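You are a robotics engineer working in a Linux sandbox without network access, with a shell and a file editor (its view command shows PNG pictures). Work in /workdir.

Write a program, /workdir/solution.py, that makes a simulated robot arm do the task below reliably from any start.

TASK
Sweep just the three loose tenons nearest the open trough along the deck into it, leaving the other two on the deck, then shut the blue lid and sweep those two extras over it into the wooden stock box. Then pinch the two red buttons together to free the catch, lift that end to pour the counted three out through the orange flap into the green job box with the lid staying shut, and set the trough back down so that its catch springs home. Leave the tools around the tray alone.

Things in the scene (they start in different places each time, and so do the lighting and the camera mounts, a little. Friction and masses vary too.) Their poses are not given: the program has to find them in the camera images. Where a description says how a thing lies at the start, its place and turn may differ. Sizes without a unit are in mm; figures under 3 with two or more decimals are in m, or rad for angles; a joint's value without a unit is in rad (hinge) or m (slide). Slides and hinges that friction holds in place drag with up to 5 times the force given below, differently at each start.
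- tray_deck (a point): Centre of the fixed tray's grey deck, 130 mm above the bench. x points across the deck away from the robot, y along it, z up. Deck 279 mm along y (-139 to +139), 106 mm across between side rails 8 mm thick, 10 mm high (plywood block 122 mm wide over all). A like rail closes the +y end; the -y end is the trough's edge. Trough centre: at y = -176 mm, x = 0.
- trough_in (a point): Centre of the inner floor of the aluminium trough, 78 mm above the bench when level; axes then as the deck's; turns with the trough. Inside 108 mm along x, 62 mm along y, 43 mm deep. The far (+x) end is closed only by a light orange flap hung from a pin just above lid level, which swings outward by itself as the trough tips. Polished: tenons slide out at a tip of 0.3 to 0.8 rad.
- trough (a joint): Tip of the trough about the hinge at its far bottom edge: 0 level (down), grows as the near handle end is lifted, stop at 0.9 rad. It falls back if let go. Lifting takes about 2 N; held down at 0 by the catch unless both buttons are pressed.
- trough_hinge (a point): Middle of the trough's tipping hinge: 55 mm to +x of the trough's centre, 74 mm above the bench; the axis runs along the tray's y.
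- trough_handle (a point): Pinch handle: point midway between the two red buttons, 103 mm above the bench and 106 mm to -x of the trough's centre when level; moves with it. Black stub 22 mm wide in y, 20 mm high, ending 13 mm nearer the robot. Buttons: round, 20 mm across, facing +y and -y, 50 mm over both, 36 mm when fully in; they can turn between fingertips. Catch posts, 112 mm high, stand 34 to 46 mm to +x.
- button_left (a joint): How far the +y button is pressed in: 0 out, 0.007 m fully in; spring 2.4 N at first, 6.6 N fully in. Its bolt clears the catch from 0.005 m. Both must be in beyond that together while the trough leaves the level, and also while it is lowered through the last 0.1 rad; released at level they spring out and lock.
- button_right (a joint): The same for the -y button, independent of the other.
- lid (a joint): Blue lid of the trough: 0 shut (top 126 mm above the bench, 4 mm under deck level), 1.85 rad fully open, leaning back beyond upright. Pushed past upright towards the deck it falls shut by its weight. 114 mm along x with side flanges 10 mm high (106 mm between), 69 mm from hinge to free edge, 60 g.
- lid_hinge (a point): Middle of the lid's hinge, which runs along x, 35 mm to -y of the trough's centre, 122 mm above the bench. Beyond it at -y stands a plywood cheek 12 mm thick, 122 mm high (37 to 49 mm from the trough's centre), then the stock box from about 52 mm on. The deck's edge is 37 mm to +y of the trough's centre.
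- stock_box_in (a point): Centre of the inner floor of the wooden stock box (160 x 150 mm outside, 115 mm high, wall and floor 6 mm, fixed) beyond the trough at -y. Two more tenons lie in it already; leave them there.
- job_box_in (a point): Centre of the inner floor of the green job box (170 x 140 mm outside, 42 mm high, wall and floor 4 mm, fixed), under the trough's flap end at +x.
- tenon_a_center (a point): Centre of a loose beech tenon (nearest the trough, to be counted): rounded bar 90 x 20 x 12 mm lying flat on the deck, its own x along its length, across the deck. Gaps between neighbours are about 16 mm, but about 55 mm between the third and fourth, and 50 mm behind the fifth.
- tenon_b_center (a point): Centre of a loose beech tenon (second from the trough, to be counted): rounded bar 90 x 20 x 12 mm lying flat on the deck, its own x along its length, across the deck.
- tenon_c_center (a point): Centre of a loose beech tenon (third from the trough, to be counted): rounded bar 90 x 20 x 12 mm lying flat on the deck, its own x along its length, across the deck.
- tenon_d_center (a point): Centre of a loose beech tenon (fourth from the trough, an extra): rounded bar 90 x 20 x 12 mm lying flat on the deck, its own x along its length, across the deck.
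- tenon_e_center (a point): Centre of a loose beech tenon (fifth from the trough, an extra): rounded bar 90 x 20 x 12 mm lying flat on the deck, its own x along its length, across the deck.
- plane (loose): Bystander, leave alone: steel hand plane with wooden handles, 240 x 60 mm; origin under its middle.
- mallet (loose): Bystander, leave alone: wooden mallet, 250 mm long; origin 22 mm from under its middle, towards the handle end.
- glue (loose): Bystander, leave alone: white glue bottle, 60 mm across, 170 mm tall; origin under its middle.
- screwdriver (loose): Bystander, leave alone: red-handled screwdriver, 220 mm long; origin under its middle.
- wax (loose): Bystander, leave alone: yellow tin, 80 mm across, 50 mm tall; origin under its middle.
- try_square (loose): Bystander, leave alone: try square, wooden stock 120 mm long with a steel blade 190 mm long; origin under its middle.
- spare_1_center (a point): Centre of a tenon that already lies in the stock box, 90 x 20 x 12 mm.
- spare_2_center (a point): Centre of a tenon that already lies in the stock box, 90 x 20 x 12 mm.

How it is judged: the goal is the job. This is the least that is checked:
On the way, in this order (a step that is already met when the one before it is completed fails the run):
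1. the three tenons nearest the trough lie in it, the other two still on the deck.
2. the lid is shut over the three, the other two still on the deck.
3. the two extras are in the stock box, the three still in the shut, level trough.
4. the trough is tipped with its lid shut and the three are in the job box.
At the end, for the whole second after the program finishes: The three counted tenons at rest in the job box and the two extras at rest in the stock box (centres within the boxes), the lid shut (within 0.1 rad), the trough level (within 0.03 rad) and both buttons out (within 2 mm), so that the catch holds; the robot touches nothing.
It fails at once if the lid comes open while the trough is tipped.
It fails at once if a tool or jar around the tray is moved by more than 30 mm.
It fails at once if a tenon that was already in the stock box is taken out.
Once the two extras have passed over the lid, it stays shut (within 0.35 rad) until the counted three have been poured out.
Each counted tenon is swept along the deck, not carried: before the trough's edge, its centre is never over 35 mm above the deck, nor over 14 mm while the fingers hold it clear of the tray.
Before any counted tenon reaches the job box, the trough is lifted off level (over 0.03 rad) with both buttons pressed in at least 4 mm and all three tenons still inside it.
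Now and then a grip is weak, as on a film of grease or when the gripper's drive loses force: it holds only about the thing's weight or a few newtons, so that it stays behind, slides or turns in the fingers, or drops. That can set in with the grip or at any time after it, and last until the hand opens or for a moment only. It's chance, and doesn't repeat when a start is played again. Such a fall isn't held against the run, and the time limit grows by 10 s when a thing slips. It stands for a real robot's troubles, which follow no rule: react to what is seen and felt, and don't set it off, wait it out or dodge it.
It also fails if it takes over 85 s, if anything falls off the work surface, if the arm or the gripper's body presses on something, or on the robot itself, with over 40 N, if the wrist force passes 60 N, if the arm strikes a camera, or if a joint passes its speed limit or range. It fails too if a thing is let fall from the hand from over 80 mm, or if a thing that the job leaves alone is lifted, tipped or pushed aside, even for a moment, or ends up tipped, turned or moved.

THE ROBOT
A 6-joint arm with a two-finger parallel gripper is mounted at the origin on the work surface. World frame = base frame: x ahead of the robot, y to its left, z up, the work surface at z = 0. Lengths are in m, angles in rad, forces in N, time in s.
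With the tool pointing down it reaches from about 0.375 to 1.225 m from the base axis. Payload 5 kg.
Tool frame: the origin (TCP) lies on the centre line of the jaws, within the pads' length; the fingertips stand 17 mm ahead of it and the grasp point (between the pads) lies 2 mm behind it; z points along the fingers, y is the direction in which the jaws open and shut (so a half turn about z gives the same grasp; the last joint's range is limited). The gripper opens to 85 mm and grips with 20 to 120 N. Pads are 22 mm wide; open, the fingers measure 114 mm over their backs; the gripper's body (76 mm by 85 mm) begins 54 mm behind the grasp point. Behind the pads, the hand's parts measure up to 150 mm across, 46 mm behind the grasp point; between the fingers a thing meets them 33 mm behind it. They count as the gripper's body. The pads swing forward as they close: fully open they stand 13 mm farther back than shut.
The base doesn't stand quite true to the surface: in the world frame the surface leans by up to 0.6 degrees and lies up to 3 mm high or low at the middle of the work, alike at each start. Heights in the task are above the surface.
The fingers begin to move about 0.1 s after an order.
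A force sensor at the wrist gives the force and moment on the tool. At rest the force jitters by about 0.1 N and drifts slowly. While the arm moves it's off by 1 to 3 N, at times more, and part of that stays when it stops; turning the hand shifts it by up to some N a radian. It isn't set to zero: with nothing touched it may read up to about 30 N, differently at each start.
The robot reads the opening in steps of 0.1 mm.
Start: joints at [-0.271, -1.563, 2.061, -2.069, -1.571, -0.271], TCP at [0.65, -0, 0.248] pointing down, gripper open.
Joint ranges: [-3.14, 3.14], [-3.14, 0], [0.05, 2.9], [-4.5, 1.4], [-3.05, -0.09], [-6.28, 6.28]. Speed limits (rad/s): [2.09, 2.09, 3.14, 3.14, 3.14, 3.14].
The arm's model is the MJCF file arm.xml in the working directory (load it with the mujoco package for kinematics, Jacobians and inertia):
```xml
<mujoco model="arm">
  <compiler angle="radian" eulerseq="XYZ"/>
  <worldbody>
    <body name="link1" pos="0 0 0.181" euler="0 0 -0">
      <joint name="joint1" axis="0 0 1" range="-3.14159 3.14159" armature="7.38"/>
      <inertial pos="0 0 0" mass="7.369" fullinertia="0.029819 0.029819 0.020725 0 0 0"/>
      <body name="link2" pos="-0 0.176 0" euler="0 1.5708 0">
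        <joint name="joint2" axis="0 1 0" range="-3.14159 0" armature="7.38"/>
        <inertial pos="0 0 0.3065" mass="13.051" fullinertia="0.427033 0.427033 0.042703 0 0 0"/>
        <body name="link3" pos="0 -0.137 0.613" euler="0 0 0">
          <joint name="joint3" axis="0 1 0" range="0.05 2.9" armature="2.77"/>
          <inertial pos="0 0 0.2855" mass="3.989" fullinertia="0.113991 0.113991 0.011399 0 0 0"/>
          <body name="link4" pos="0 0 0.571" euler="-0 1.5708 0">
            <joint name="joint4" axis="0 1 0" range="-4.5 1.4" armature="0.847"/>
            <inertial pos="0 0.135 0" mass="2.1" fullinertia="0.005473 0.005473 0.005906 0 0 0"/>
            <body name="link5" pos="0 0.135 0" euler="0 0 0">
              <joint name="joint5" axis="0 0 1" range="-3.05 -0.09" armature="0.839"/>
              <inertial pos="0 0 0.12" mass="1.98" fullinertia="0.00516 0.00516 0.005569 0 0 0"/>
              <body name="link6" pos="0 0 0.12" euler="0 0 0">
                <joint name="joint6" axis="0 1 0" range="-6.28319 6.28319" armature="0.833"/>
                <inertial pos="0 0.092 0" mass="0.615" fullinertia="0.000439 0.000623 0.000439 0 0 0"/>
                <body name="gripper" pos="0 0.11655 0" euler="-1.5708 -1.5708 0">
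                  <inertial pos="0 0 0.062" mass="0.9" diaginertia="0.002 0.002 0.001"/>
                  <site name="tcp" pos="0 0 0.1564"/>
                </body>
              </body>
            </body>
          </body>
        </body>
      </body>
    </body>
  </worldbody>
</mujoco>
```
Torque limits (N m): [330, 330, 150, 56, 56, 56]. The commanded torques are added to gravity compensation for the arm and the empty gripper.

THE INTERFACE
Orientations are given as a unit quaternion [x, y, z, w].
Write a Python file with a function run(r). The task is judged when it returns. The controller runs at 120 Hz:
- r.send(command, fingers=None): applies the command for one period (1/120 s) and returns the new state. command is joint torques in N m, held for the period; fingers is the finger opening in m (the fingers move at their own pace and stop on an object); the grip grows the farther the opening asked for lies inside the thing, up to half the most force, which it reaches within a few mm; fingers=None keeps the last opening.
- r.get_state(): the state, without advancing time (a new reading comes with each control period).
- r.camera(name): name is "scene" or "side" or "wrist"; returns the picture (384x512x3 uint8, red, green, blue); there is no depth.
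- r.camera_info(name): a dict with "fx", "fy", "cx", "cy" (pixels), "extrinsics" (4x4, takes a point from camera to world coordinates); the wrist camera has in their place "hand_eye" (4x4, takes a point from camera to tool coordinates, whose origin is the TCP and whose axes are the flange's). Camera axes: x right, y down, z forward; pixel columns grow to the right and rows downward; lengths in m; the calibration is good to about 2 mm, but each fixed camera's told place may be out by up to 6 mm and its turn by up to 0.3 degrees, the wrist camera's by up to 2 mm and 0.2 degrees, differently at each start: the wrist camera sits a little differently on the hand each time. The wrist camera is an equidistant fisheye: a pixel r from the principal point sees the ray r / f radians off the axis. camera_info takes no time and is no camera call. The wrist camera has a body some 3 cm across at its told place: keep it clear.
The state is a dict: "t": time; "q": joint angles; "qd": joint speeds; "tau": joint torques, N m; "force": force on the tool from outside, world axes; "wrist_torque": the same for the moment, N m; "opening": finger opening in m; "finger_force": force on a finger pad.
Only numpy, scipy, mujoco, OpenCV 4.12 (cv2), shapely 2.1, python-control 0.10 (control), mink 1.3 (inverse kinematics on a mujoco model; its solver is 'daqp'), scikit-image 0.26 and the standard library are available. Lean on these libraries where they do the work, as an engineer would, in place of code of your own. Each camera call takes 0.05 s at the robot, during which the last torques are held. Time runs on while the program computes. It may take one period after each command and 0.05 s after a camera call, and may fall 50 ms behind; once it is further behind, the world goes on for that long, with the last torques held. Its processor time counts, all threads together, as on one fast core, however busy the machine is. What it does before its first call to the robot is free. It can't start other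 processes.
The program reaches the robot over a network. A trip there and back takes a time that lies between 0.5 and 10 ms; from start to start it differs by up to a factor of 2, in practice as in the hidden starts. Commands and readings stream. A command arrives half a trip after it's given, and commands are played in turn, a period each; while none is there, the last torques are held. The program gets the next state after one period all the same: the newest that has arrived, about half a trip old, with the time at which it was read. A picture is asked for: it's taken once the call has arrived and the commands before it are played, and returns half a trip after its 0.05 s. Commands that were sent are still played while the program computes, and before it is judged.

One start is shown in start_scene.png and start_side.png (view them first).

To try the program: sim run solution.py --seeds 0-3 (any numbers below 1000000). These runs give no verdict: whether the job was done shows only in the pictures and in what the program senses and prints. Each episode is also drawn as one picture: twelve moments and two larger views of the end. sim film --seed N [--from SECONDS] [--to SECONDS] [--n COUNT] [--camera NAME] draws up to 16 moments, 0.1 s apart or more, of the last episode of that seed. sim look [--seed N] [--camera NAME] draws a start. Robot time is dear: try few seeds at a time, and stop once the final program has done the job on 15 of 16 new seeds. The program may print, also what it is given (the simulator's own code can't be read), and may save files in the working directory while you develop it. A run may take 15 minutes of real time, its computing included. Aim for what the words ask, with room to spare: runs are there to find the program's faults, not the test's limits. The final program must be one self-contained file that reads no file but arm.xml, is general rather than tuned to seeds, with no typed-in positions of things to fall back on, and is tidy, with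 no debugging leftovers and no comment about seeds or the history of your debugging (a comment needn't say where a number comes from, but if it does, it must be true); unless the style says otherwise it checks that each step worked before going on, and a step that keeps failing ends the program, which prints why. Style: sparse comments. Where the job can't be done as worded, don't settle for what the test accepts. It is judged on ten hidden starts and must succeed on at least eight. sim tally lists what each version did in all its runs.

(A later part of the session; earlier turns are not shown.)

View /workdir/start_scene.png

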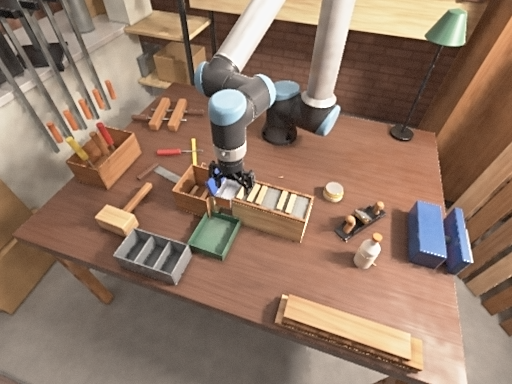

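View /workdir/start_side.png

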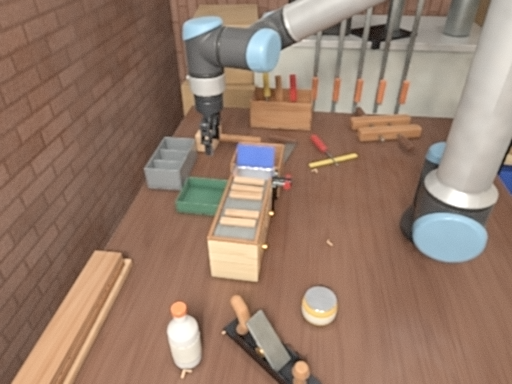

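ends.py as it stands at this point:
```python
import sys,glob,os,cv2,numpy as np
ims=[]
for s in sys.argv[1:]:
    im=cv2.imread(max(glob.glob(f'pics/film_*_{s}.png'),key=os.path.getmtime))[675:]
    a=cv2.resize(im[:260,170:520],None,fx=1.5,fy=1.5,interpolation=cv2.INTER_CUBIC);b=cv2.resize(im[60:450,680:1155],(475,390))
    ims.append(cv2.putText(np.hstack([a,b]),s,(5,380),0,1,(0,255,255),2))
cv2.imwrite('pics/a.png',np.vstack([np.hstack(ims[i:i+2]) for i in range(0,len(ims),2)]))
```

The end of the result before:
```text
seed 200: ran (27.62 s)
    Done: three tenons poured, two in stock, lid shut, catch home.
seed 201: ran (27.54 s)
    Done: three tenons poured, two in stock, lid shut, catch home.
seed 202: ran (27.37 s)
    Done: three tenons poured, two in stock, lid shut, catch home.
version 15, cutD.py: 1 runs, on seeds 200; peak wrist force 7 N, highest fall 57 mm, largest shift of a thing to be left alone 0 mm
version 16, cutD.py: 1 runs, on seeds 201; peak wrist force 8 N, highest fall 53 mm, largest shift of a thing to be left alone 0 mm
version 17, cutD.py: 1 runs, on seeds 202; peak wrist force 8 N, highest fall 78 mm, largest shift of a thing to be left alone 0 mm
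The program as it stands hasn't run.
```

```bash
cd /workdir; cat > val.sh <<'E'
for s in "$@"; do sim run solution.py --seeds $s | grep -v "drawn\|printed\|^1 run" | tr '\n' ' ' | sed 's/peaks ([^)]*)//'; f=$(sim tally | grep "as it stands:" | sed 's/.*highest fall \([0-9]*\).*/\1/'); echo "| max fall $f"; [ $f -ge 80 ] && break; done
E
bash val.sh $(seq 300 307)
```

```text
seed 300: ran (42.08 s)   : {'wrist_N': 16.87, 'joint_speed': 0.61}     Done: three tenons poured, two in stock, lid shut, catch home. | max fall 72
seed 301: ran (41.95 s)   : {'wrist_N': 18.77, 'joint_speed': 0.6}     Done: three tenons poured, two in stock, lid shut, catch home. | max fall 72
seed 302: ran (41.96 s)   : {'wrist_N': 16.36, 'joint_speed': 0.6}     Done: three tenons poured, two in stock, lid shut, catch home. | max fall 72
seed 303: ran (42.14 s)   : {'wrist_N': 16.51, 'joint_speed': 0.6}     Done: three tenons poured, two in stock, lid shut, catch home. | max fall 72
seed 304: ran (41.87 s)   : {'wrist_N': 15.96, 'joint_speed': 0.6}     Done: three tenons poured, two in stock, lid shut, catch home. | max fall 72
seed 305: ran (41.9 s)   : {'wrist_N': 17.06, 'joint_speed': 0.61}     Done: three tenons poured, two in stock, lid shut, catch home. | max fall 72
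seed 306: ran (42.18 s)   : {'wrist_N': 16.58, 'joint_speed': 0.63}     Done: three tenons poured, two in stock, lid shut, catch home. | max fall 72
seed 307: ran (42.08 s)   : {'wrist_N': 16.34, 'joint_speed': 0.62}     Done: three tenons poured, two in stock, lid shut, catch home. | max fall 78
```

```bash
cd /workdir; bash val.sh $(seq 308 315); python ends.py $(seq 300 307); cp pics/a.png pics/b.png; python ends.py $(seq 308 315); sim tally | tail -1
```

View /workdir/pics/b.png

View /workdir/pics/a.png

```text
seed 308: ran (42.0 s)   : {'wrist_N': 17.02, 'joint_speed': 0.59}     Done: three tenons poured, two in stock, lid shut, catch home. | max fall 78
seed 309: ran (42.23 s)   : {'wrist_N': 16.49, 'joint_speed': 0.62}     Done: three tenons poured, two in stock, lid shut, catch home. | max fall 78
seed 310: ran (42.02 s)   : {'wrist_N': 15.96, 'joint_speed': 0.6}     Done: three tenons poured, two in stock, lid shut, catch home. | max fall 78
seed 311: ran (41.95 s)   : {'wrist_N': 15.46, 'joint_speed': 0.6}     Done: three tenons poured, two in stock, lid shut, catch home. | max fall 78
seed 312: ran (42.07 s)   : {'wrist_N': 18.33, 'joint_speed': 0.59}     Done: three tenons poured, two in stock, lid shut, catch home. | max fall 78
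seed 313: ran (42.11 s)   : {'wrist_N': 16.81, 'joint_speed': 0.61}     Done: three tenons poured, two in stock, lid shut, catch home. | max fall 78
seed 314: ran (42.01 s)   : {'wrist_N': 17.81, 'joint_speed': 0.6}     Done: three tenons poured, two in stock, lid shut, catch home. | max fall 78
seed 315: ran (42.22 s)   : {'wrist_N': 17.83, 'joint_speed': 0.62}     Done: three tenons poured, two in stock, lid shut, catch home. | max fall 78
version 18, solution.py as it stands: 16 runs, on seeds 300-315; peak wrist force 19 N, highest fall 78 mm, largest shift of a thing to be left alone 0 mm
```

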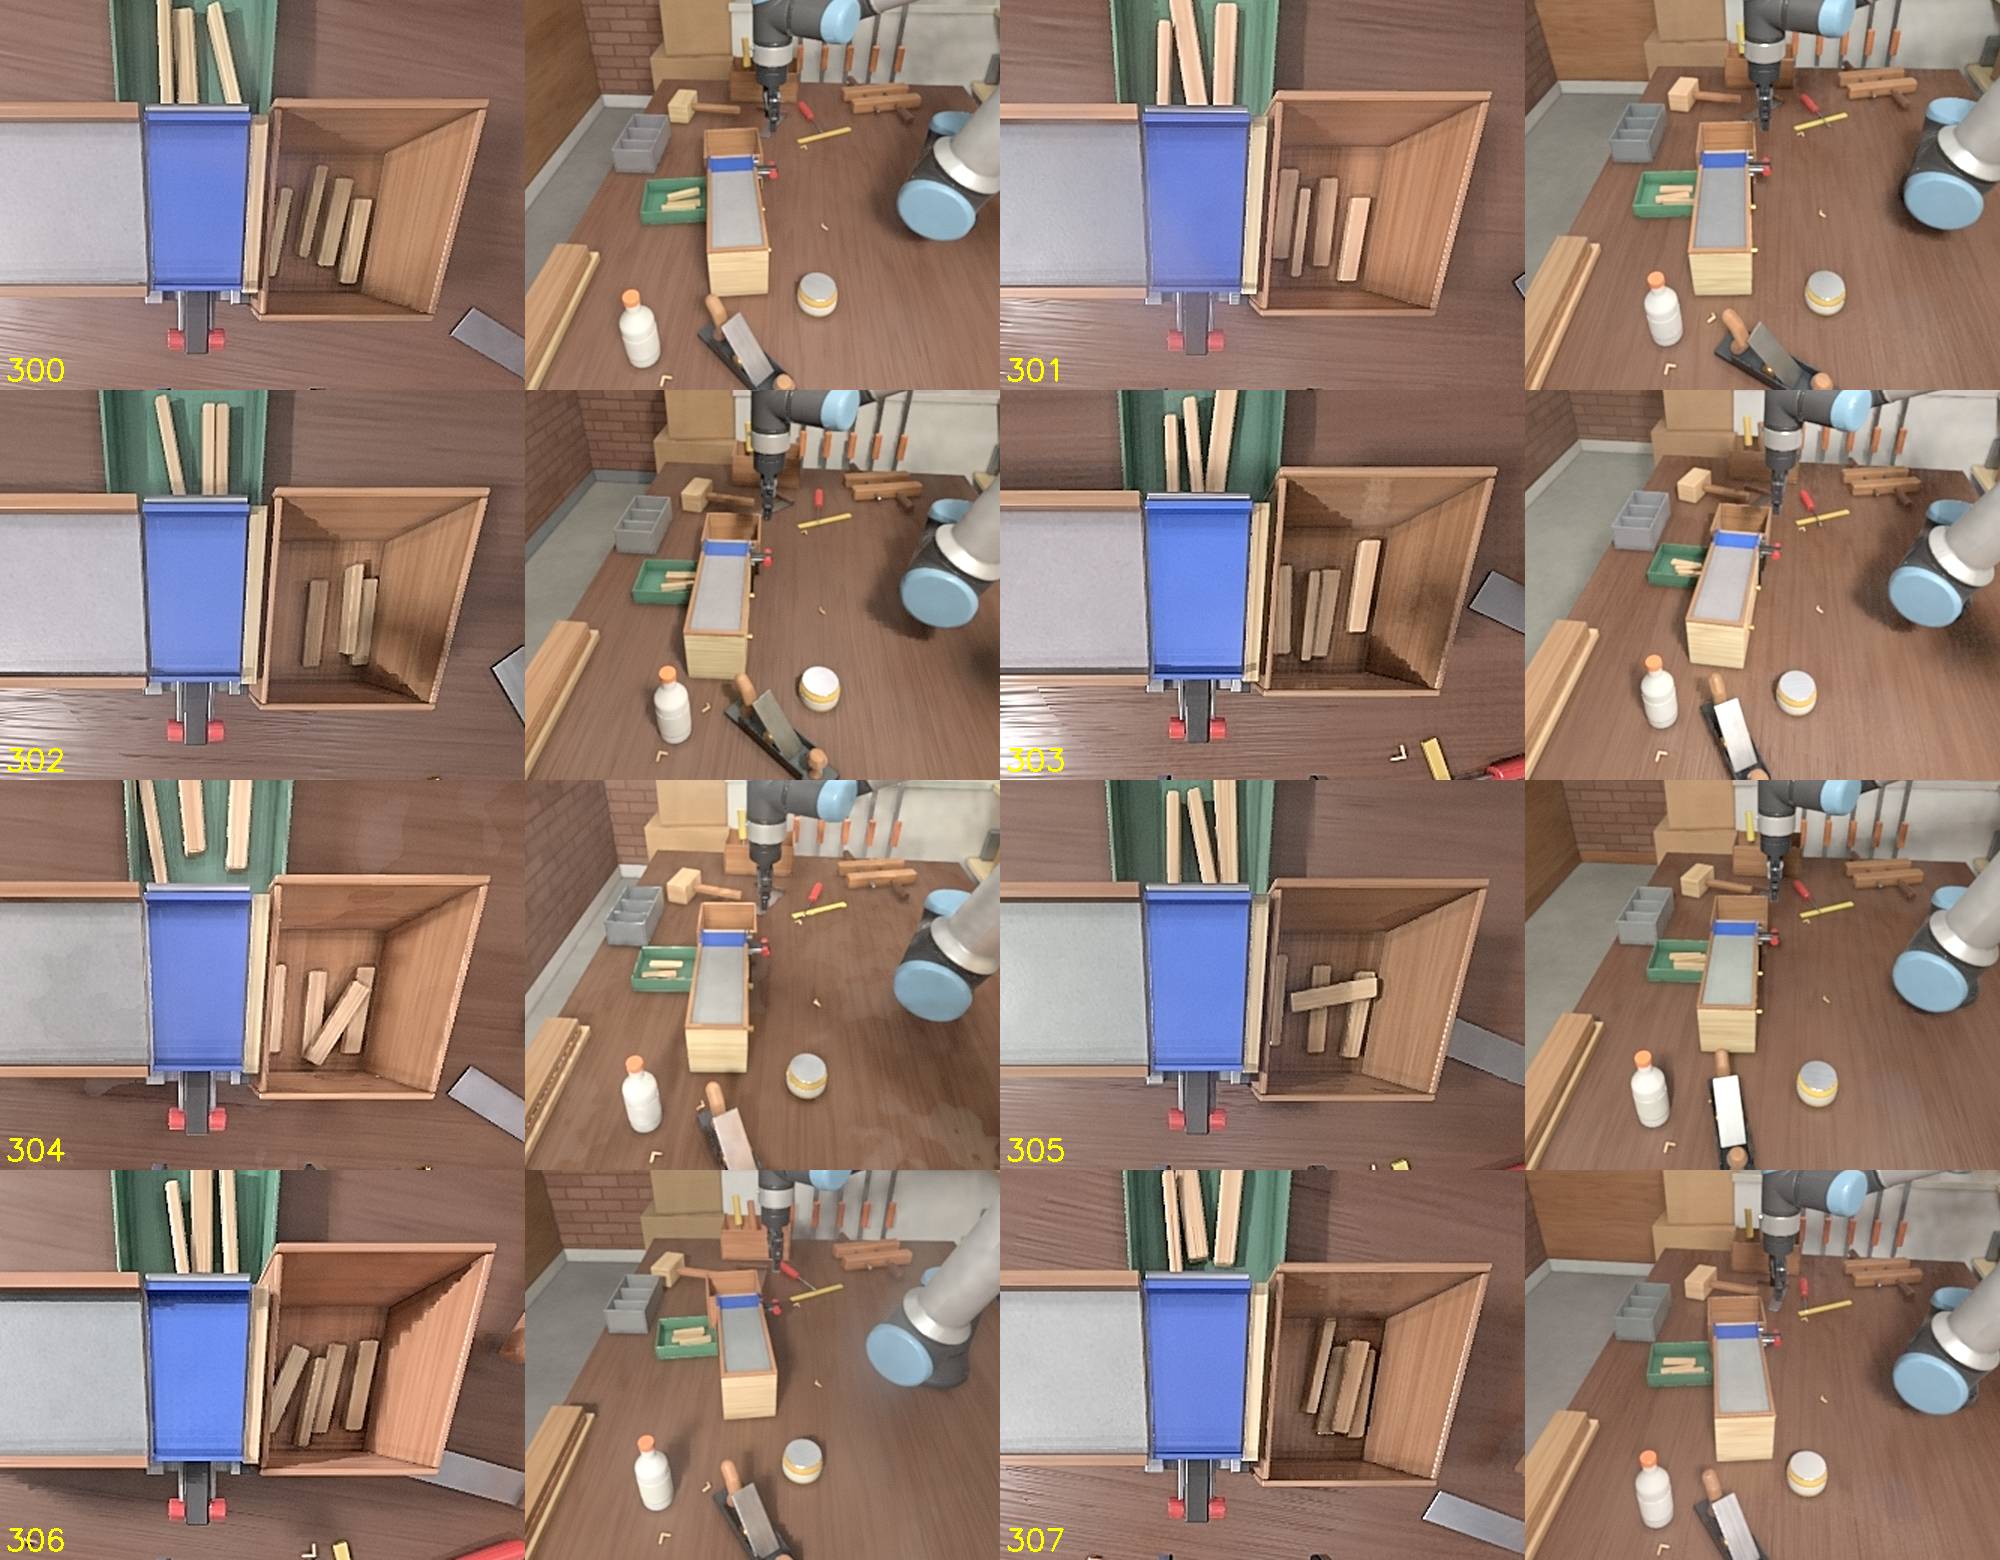

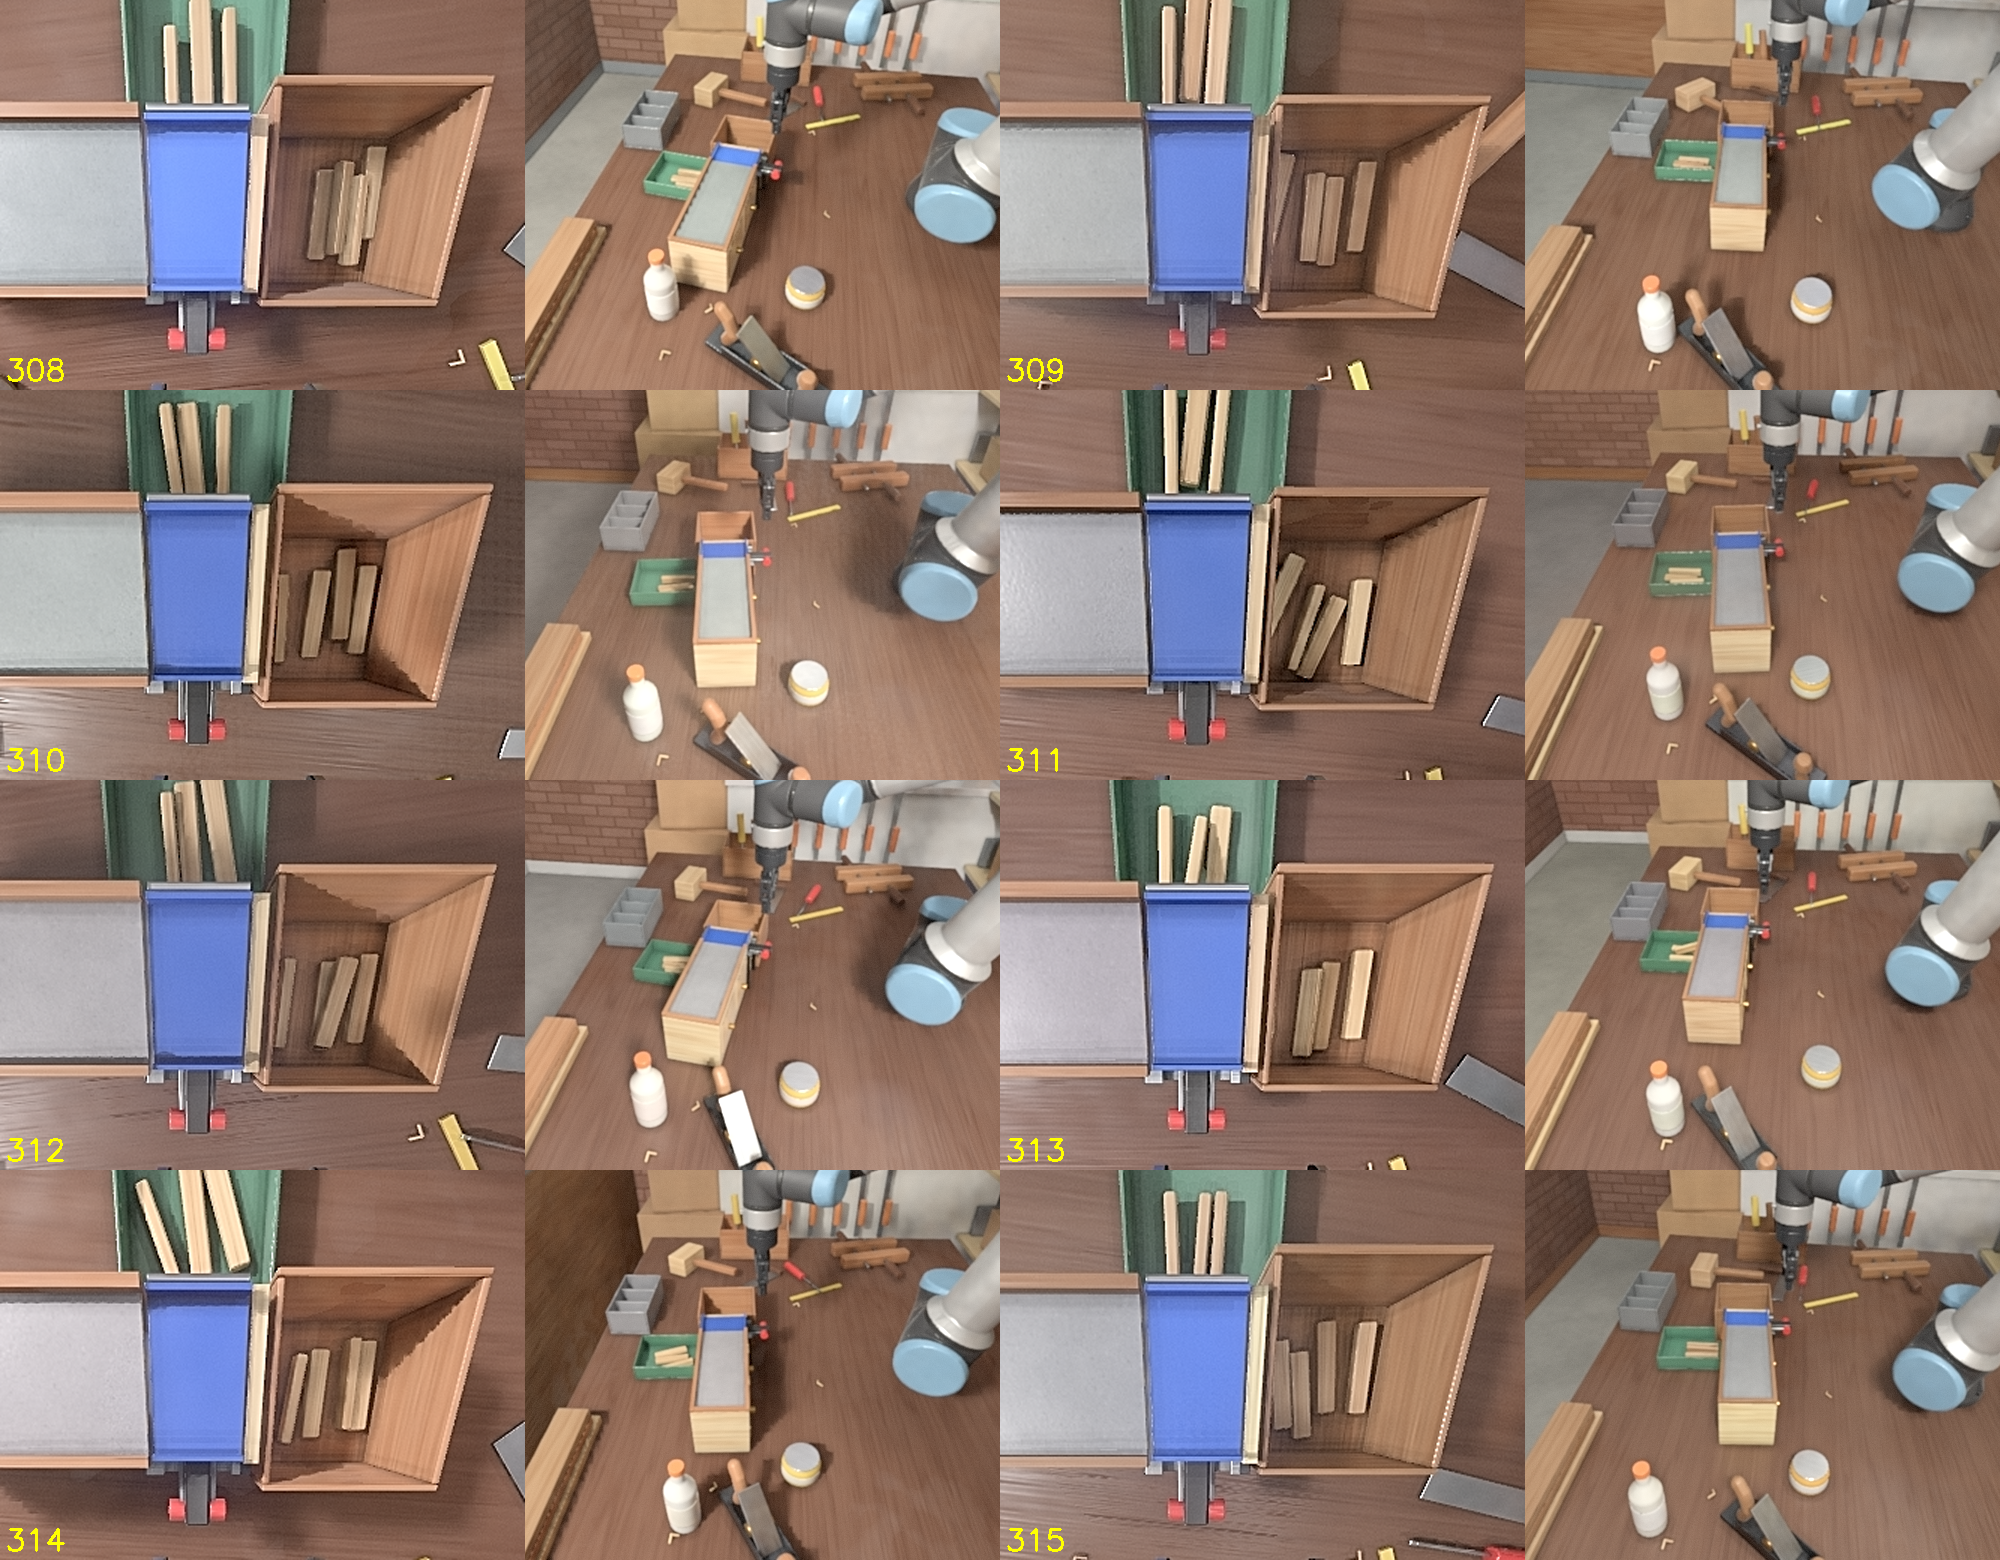

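```bash
cd /workdir; f=$(sim film --seed 313 --from 38.2 --to 38.4 --n 2 --camera wrist | cut -d' ' -f2); python -c "
import cv2
im=cv2.imread('$f');print(im.shape);im=im[:,:600];cv2.imwrite('pics/a.png',cv2.resize(im,None,fx=3,fy=3,interpolation=cv2.INTER_CUBIC))"; mkdir -p dev; for x in *.py *.sh; do [ $x != solution.py ] && mv $x dev/; done; mv data dev/; rm -rf __pycache__; grep -n "#\|open(\|print" solution.py; ls; sim tally | tail -1
```

View /workdir/pics/a.png

```text
(450, 1200, 3)
24:HELD_MIN, HELD_MAX = 0.0315, 0.038  # openings with both buttons pressed home
25:RAKE_TIP = 0.015  # fingertips ahead of the TCP at the raking opening
30:LAST_TIP = 69  # seconds; a tip begun later would come too near the time limit
32:# Tool orientations in the tray frame: the jaws open along the deck or across it.
371:        self.deck_touch = DECK_Z + RAKE_TIP  # TCP heights with the fingertips on deck and lid
476:        # One unbroken stroke over the lid, so that neither extra teeters on the edge against the fingers.
530:        # A brisk lift to a moderate slope sends the tenons out fast and flat, so they clear the flap.
579:                print("The grip on the buttons did not hold.")
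584:                print("A tenon is propped under the flap; drawing it into the box.")
587:            # One tenon can hide another, so a short count earns one extra tip only.
608:        print("Done: three tenons poured, two in stock, lid shut, catch home.")
610:        print("Stopped:", reason)
arm.xml
dev
pics
solution.py
start_scene.png
start_side.png
version 18, solution.py as it stands: 16 runs, on seeds 300-315; peak wrist force 19 N, highest fall 78 mm, largest shift of a thing to be left alone 0 mm
```

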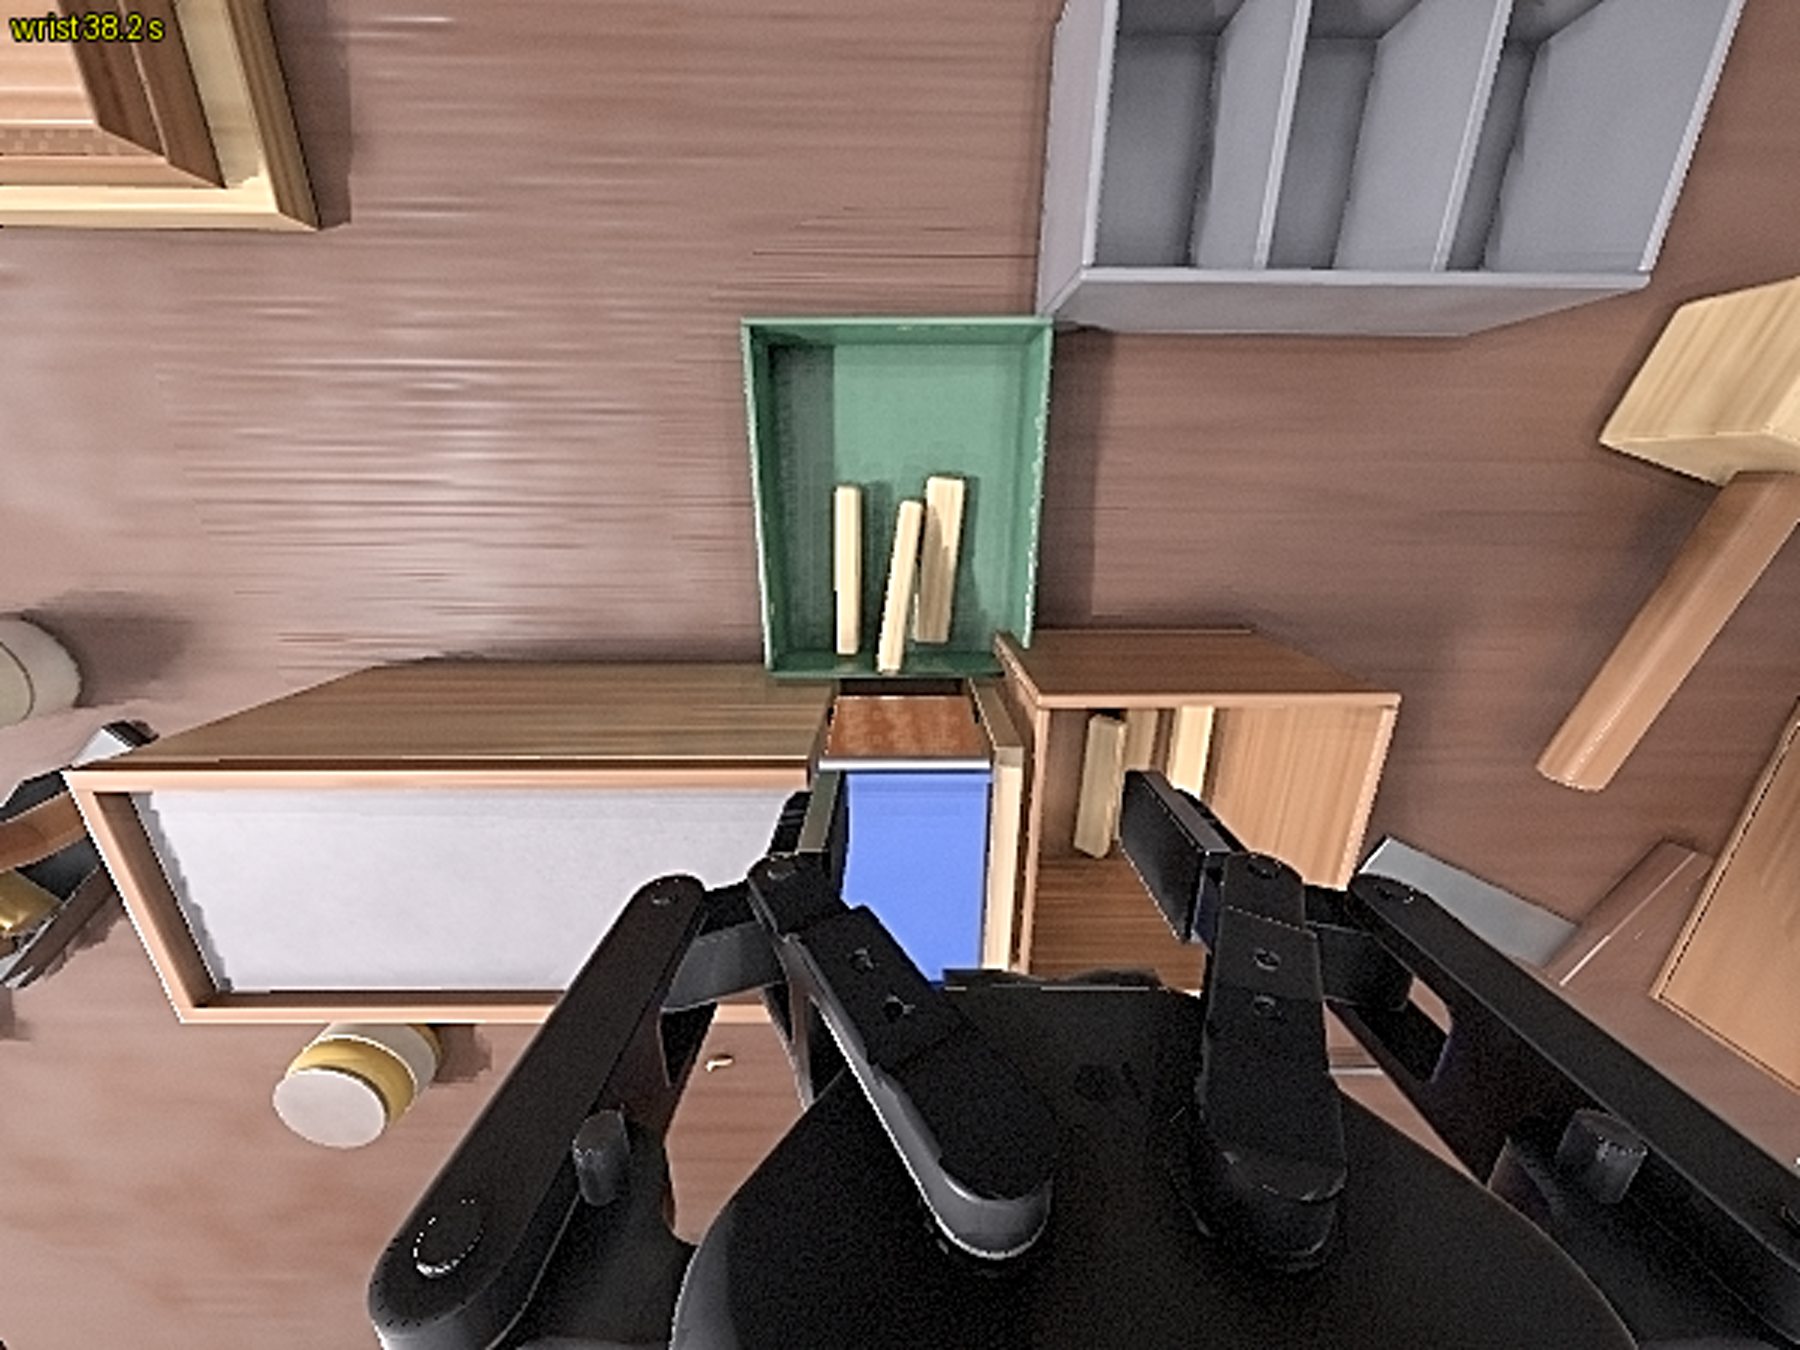

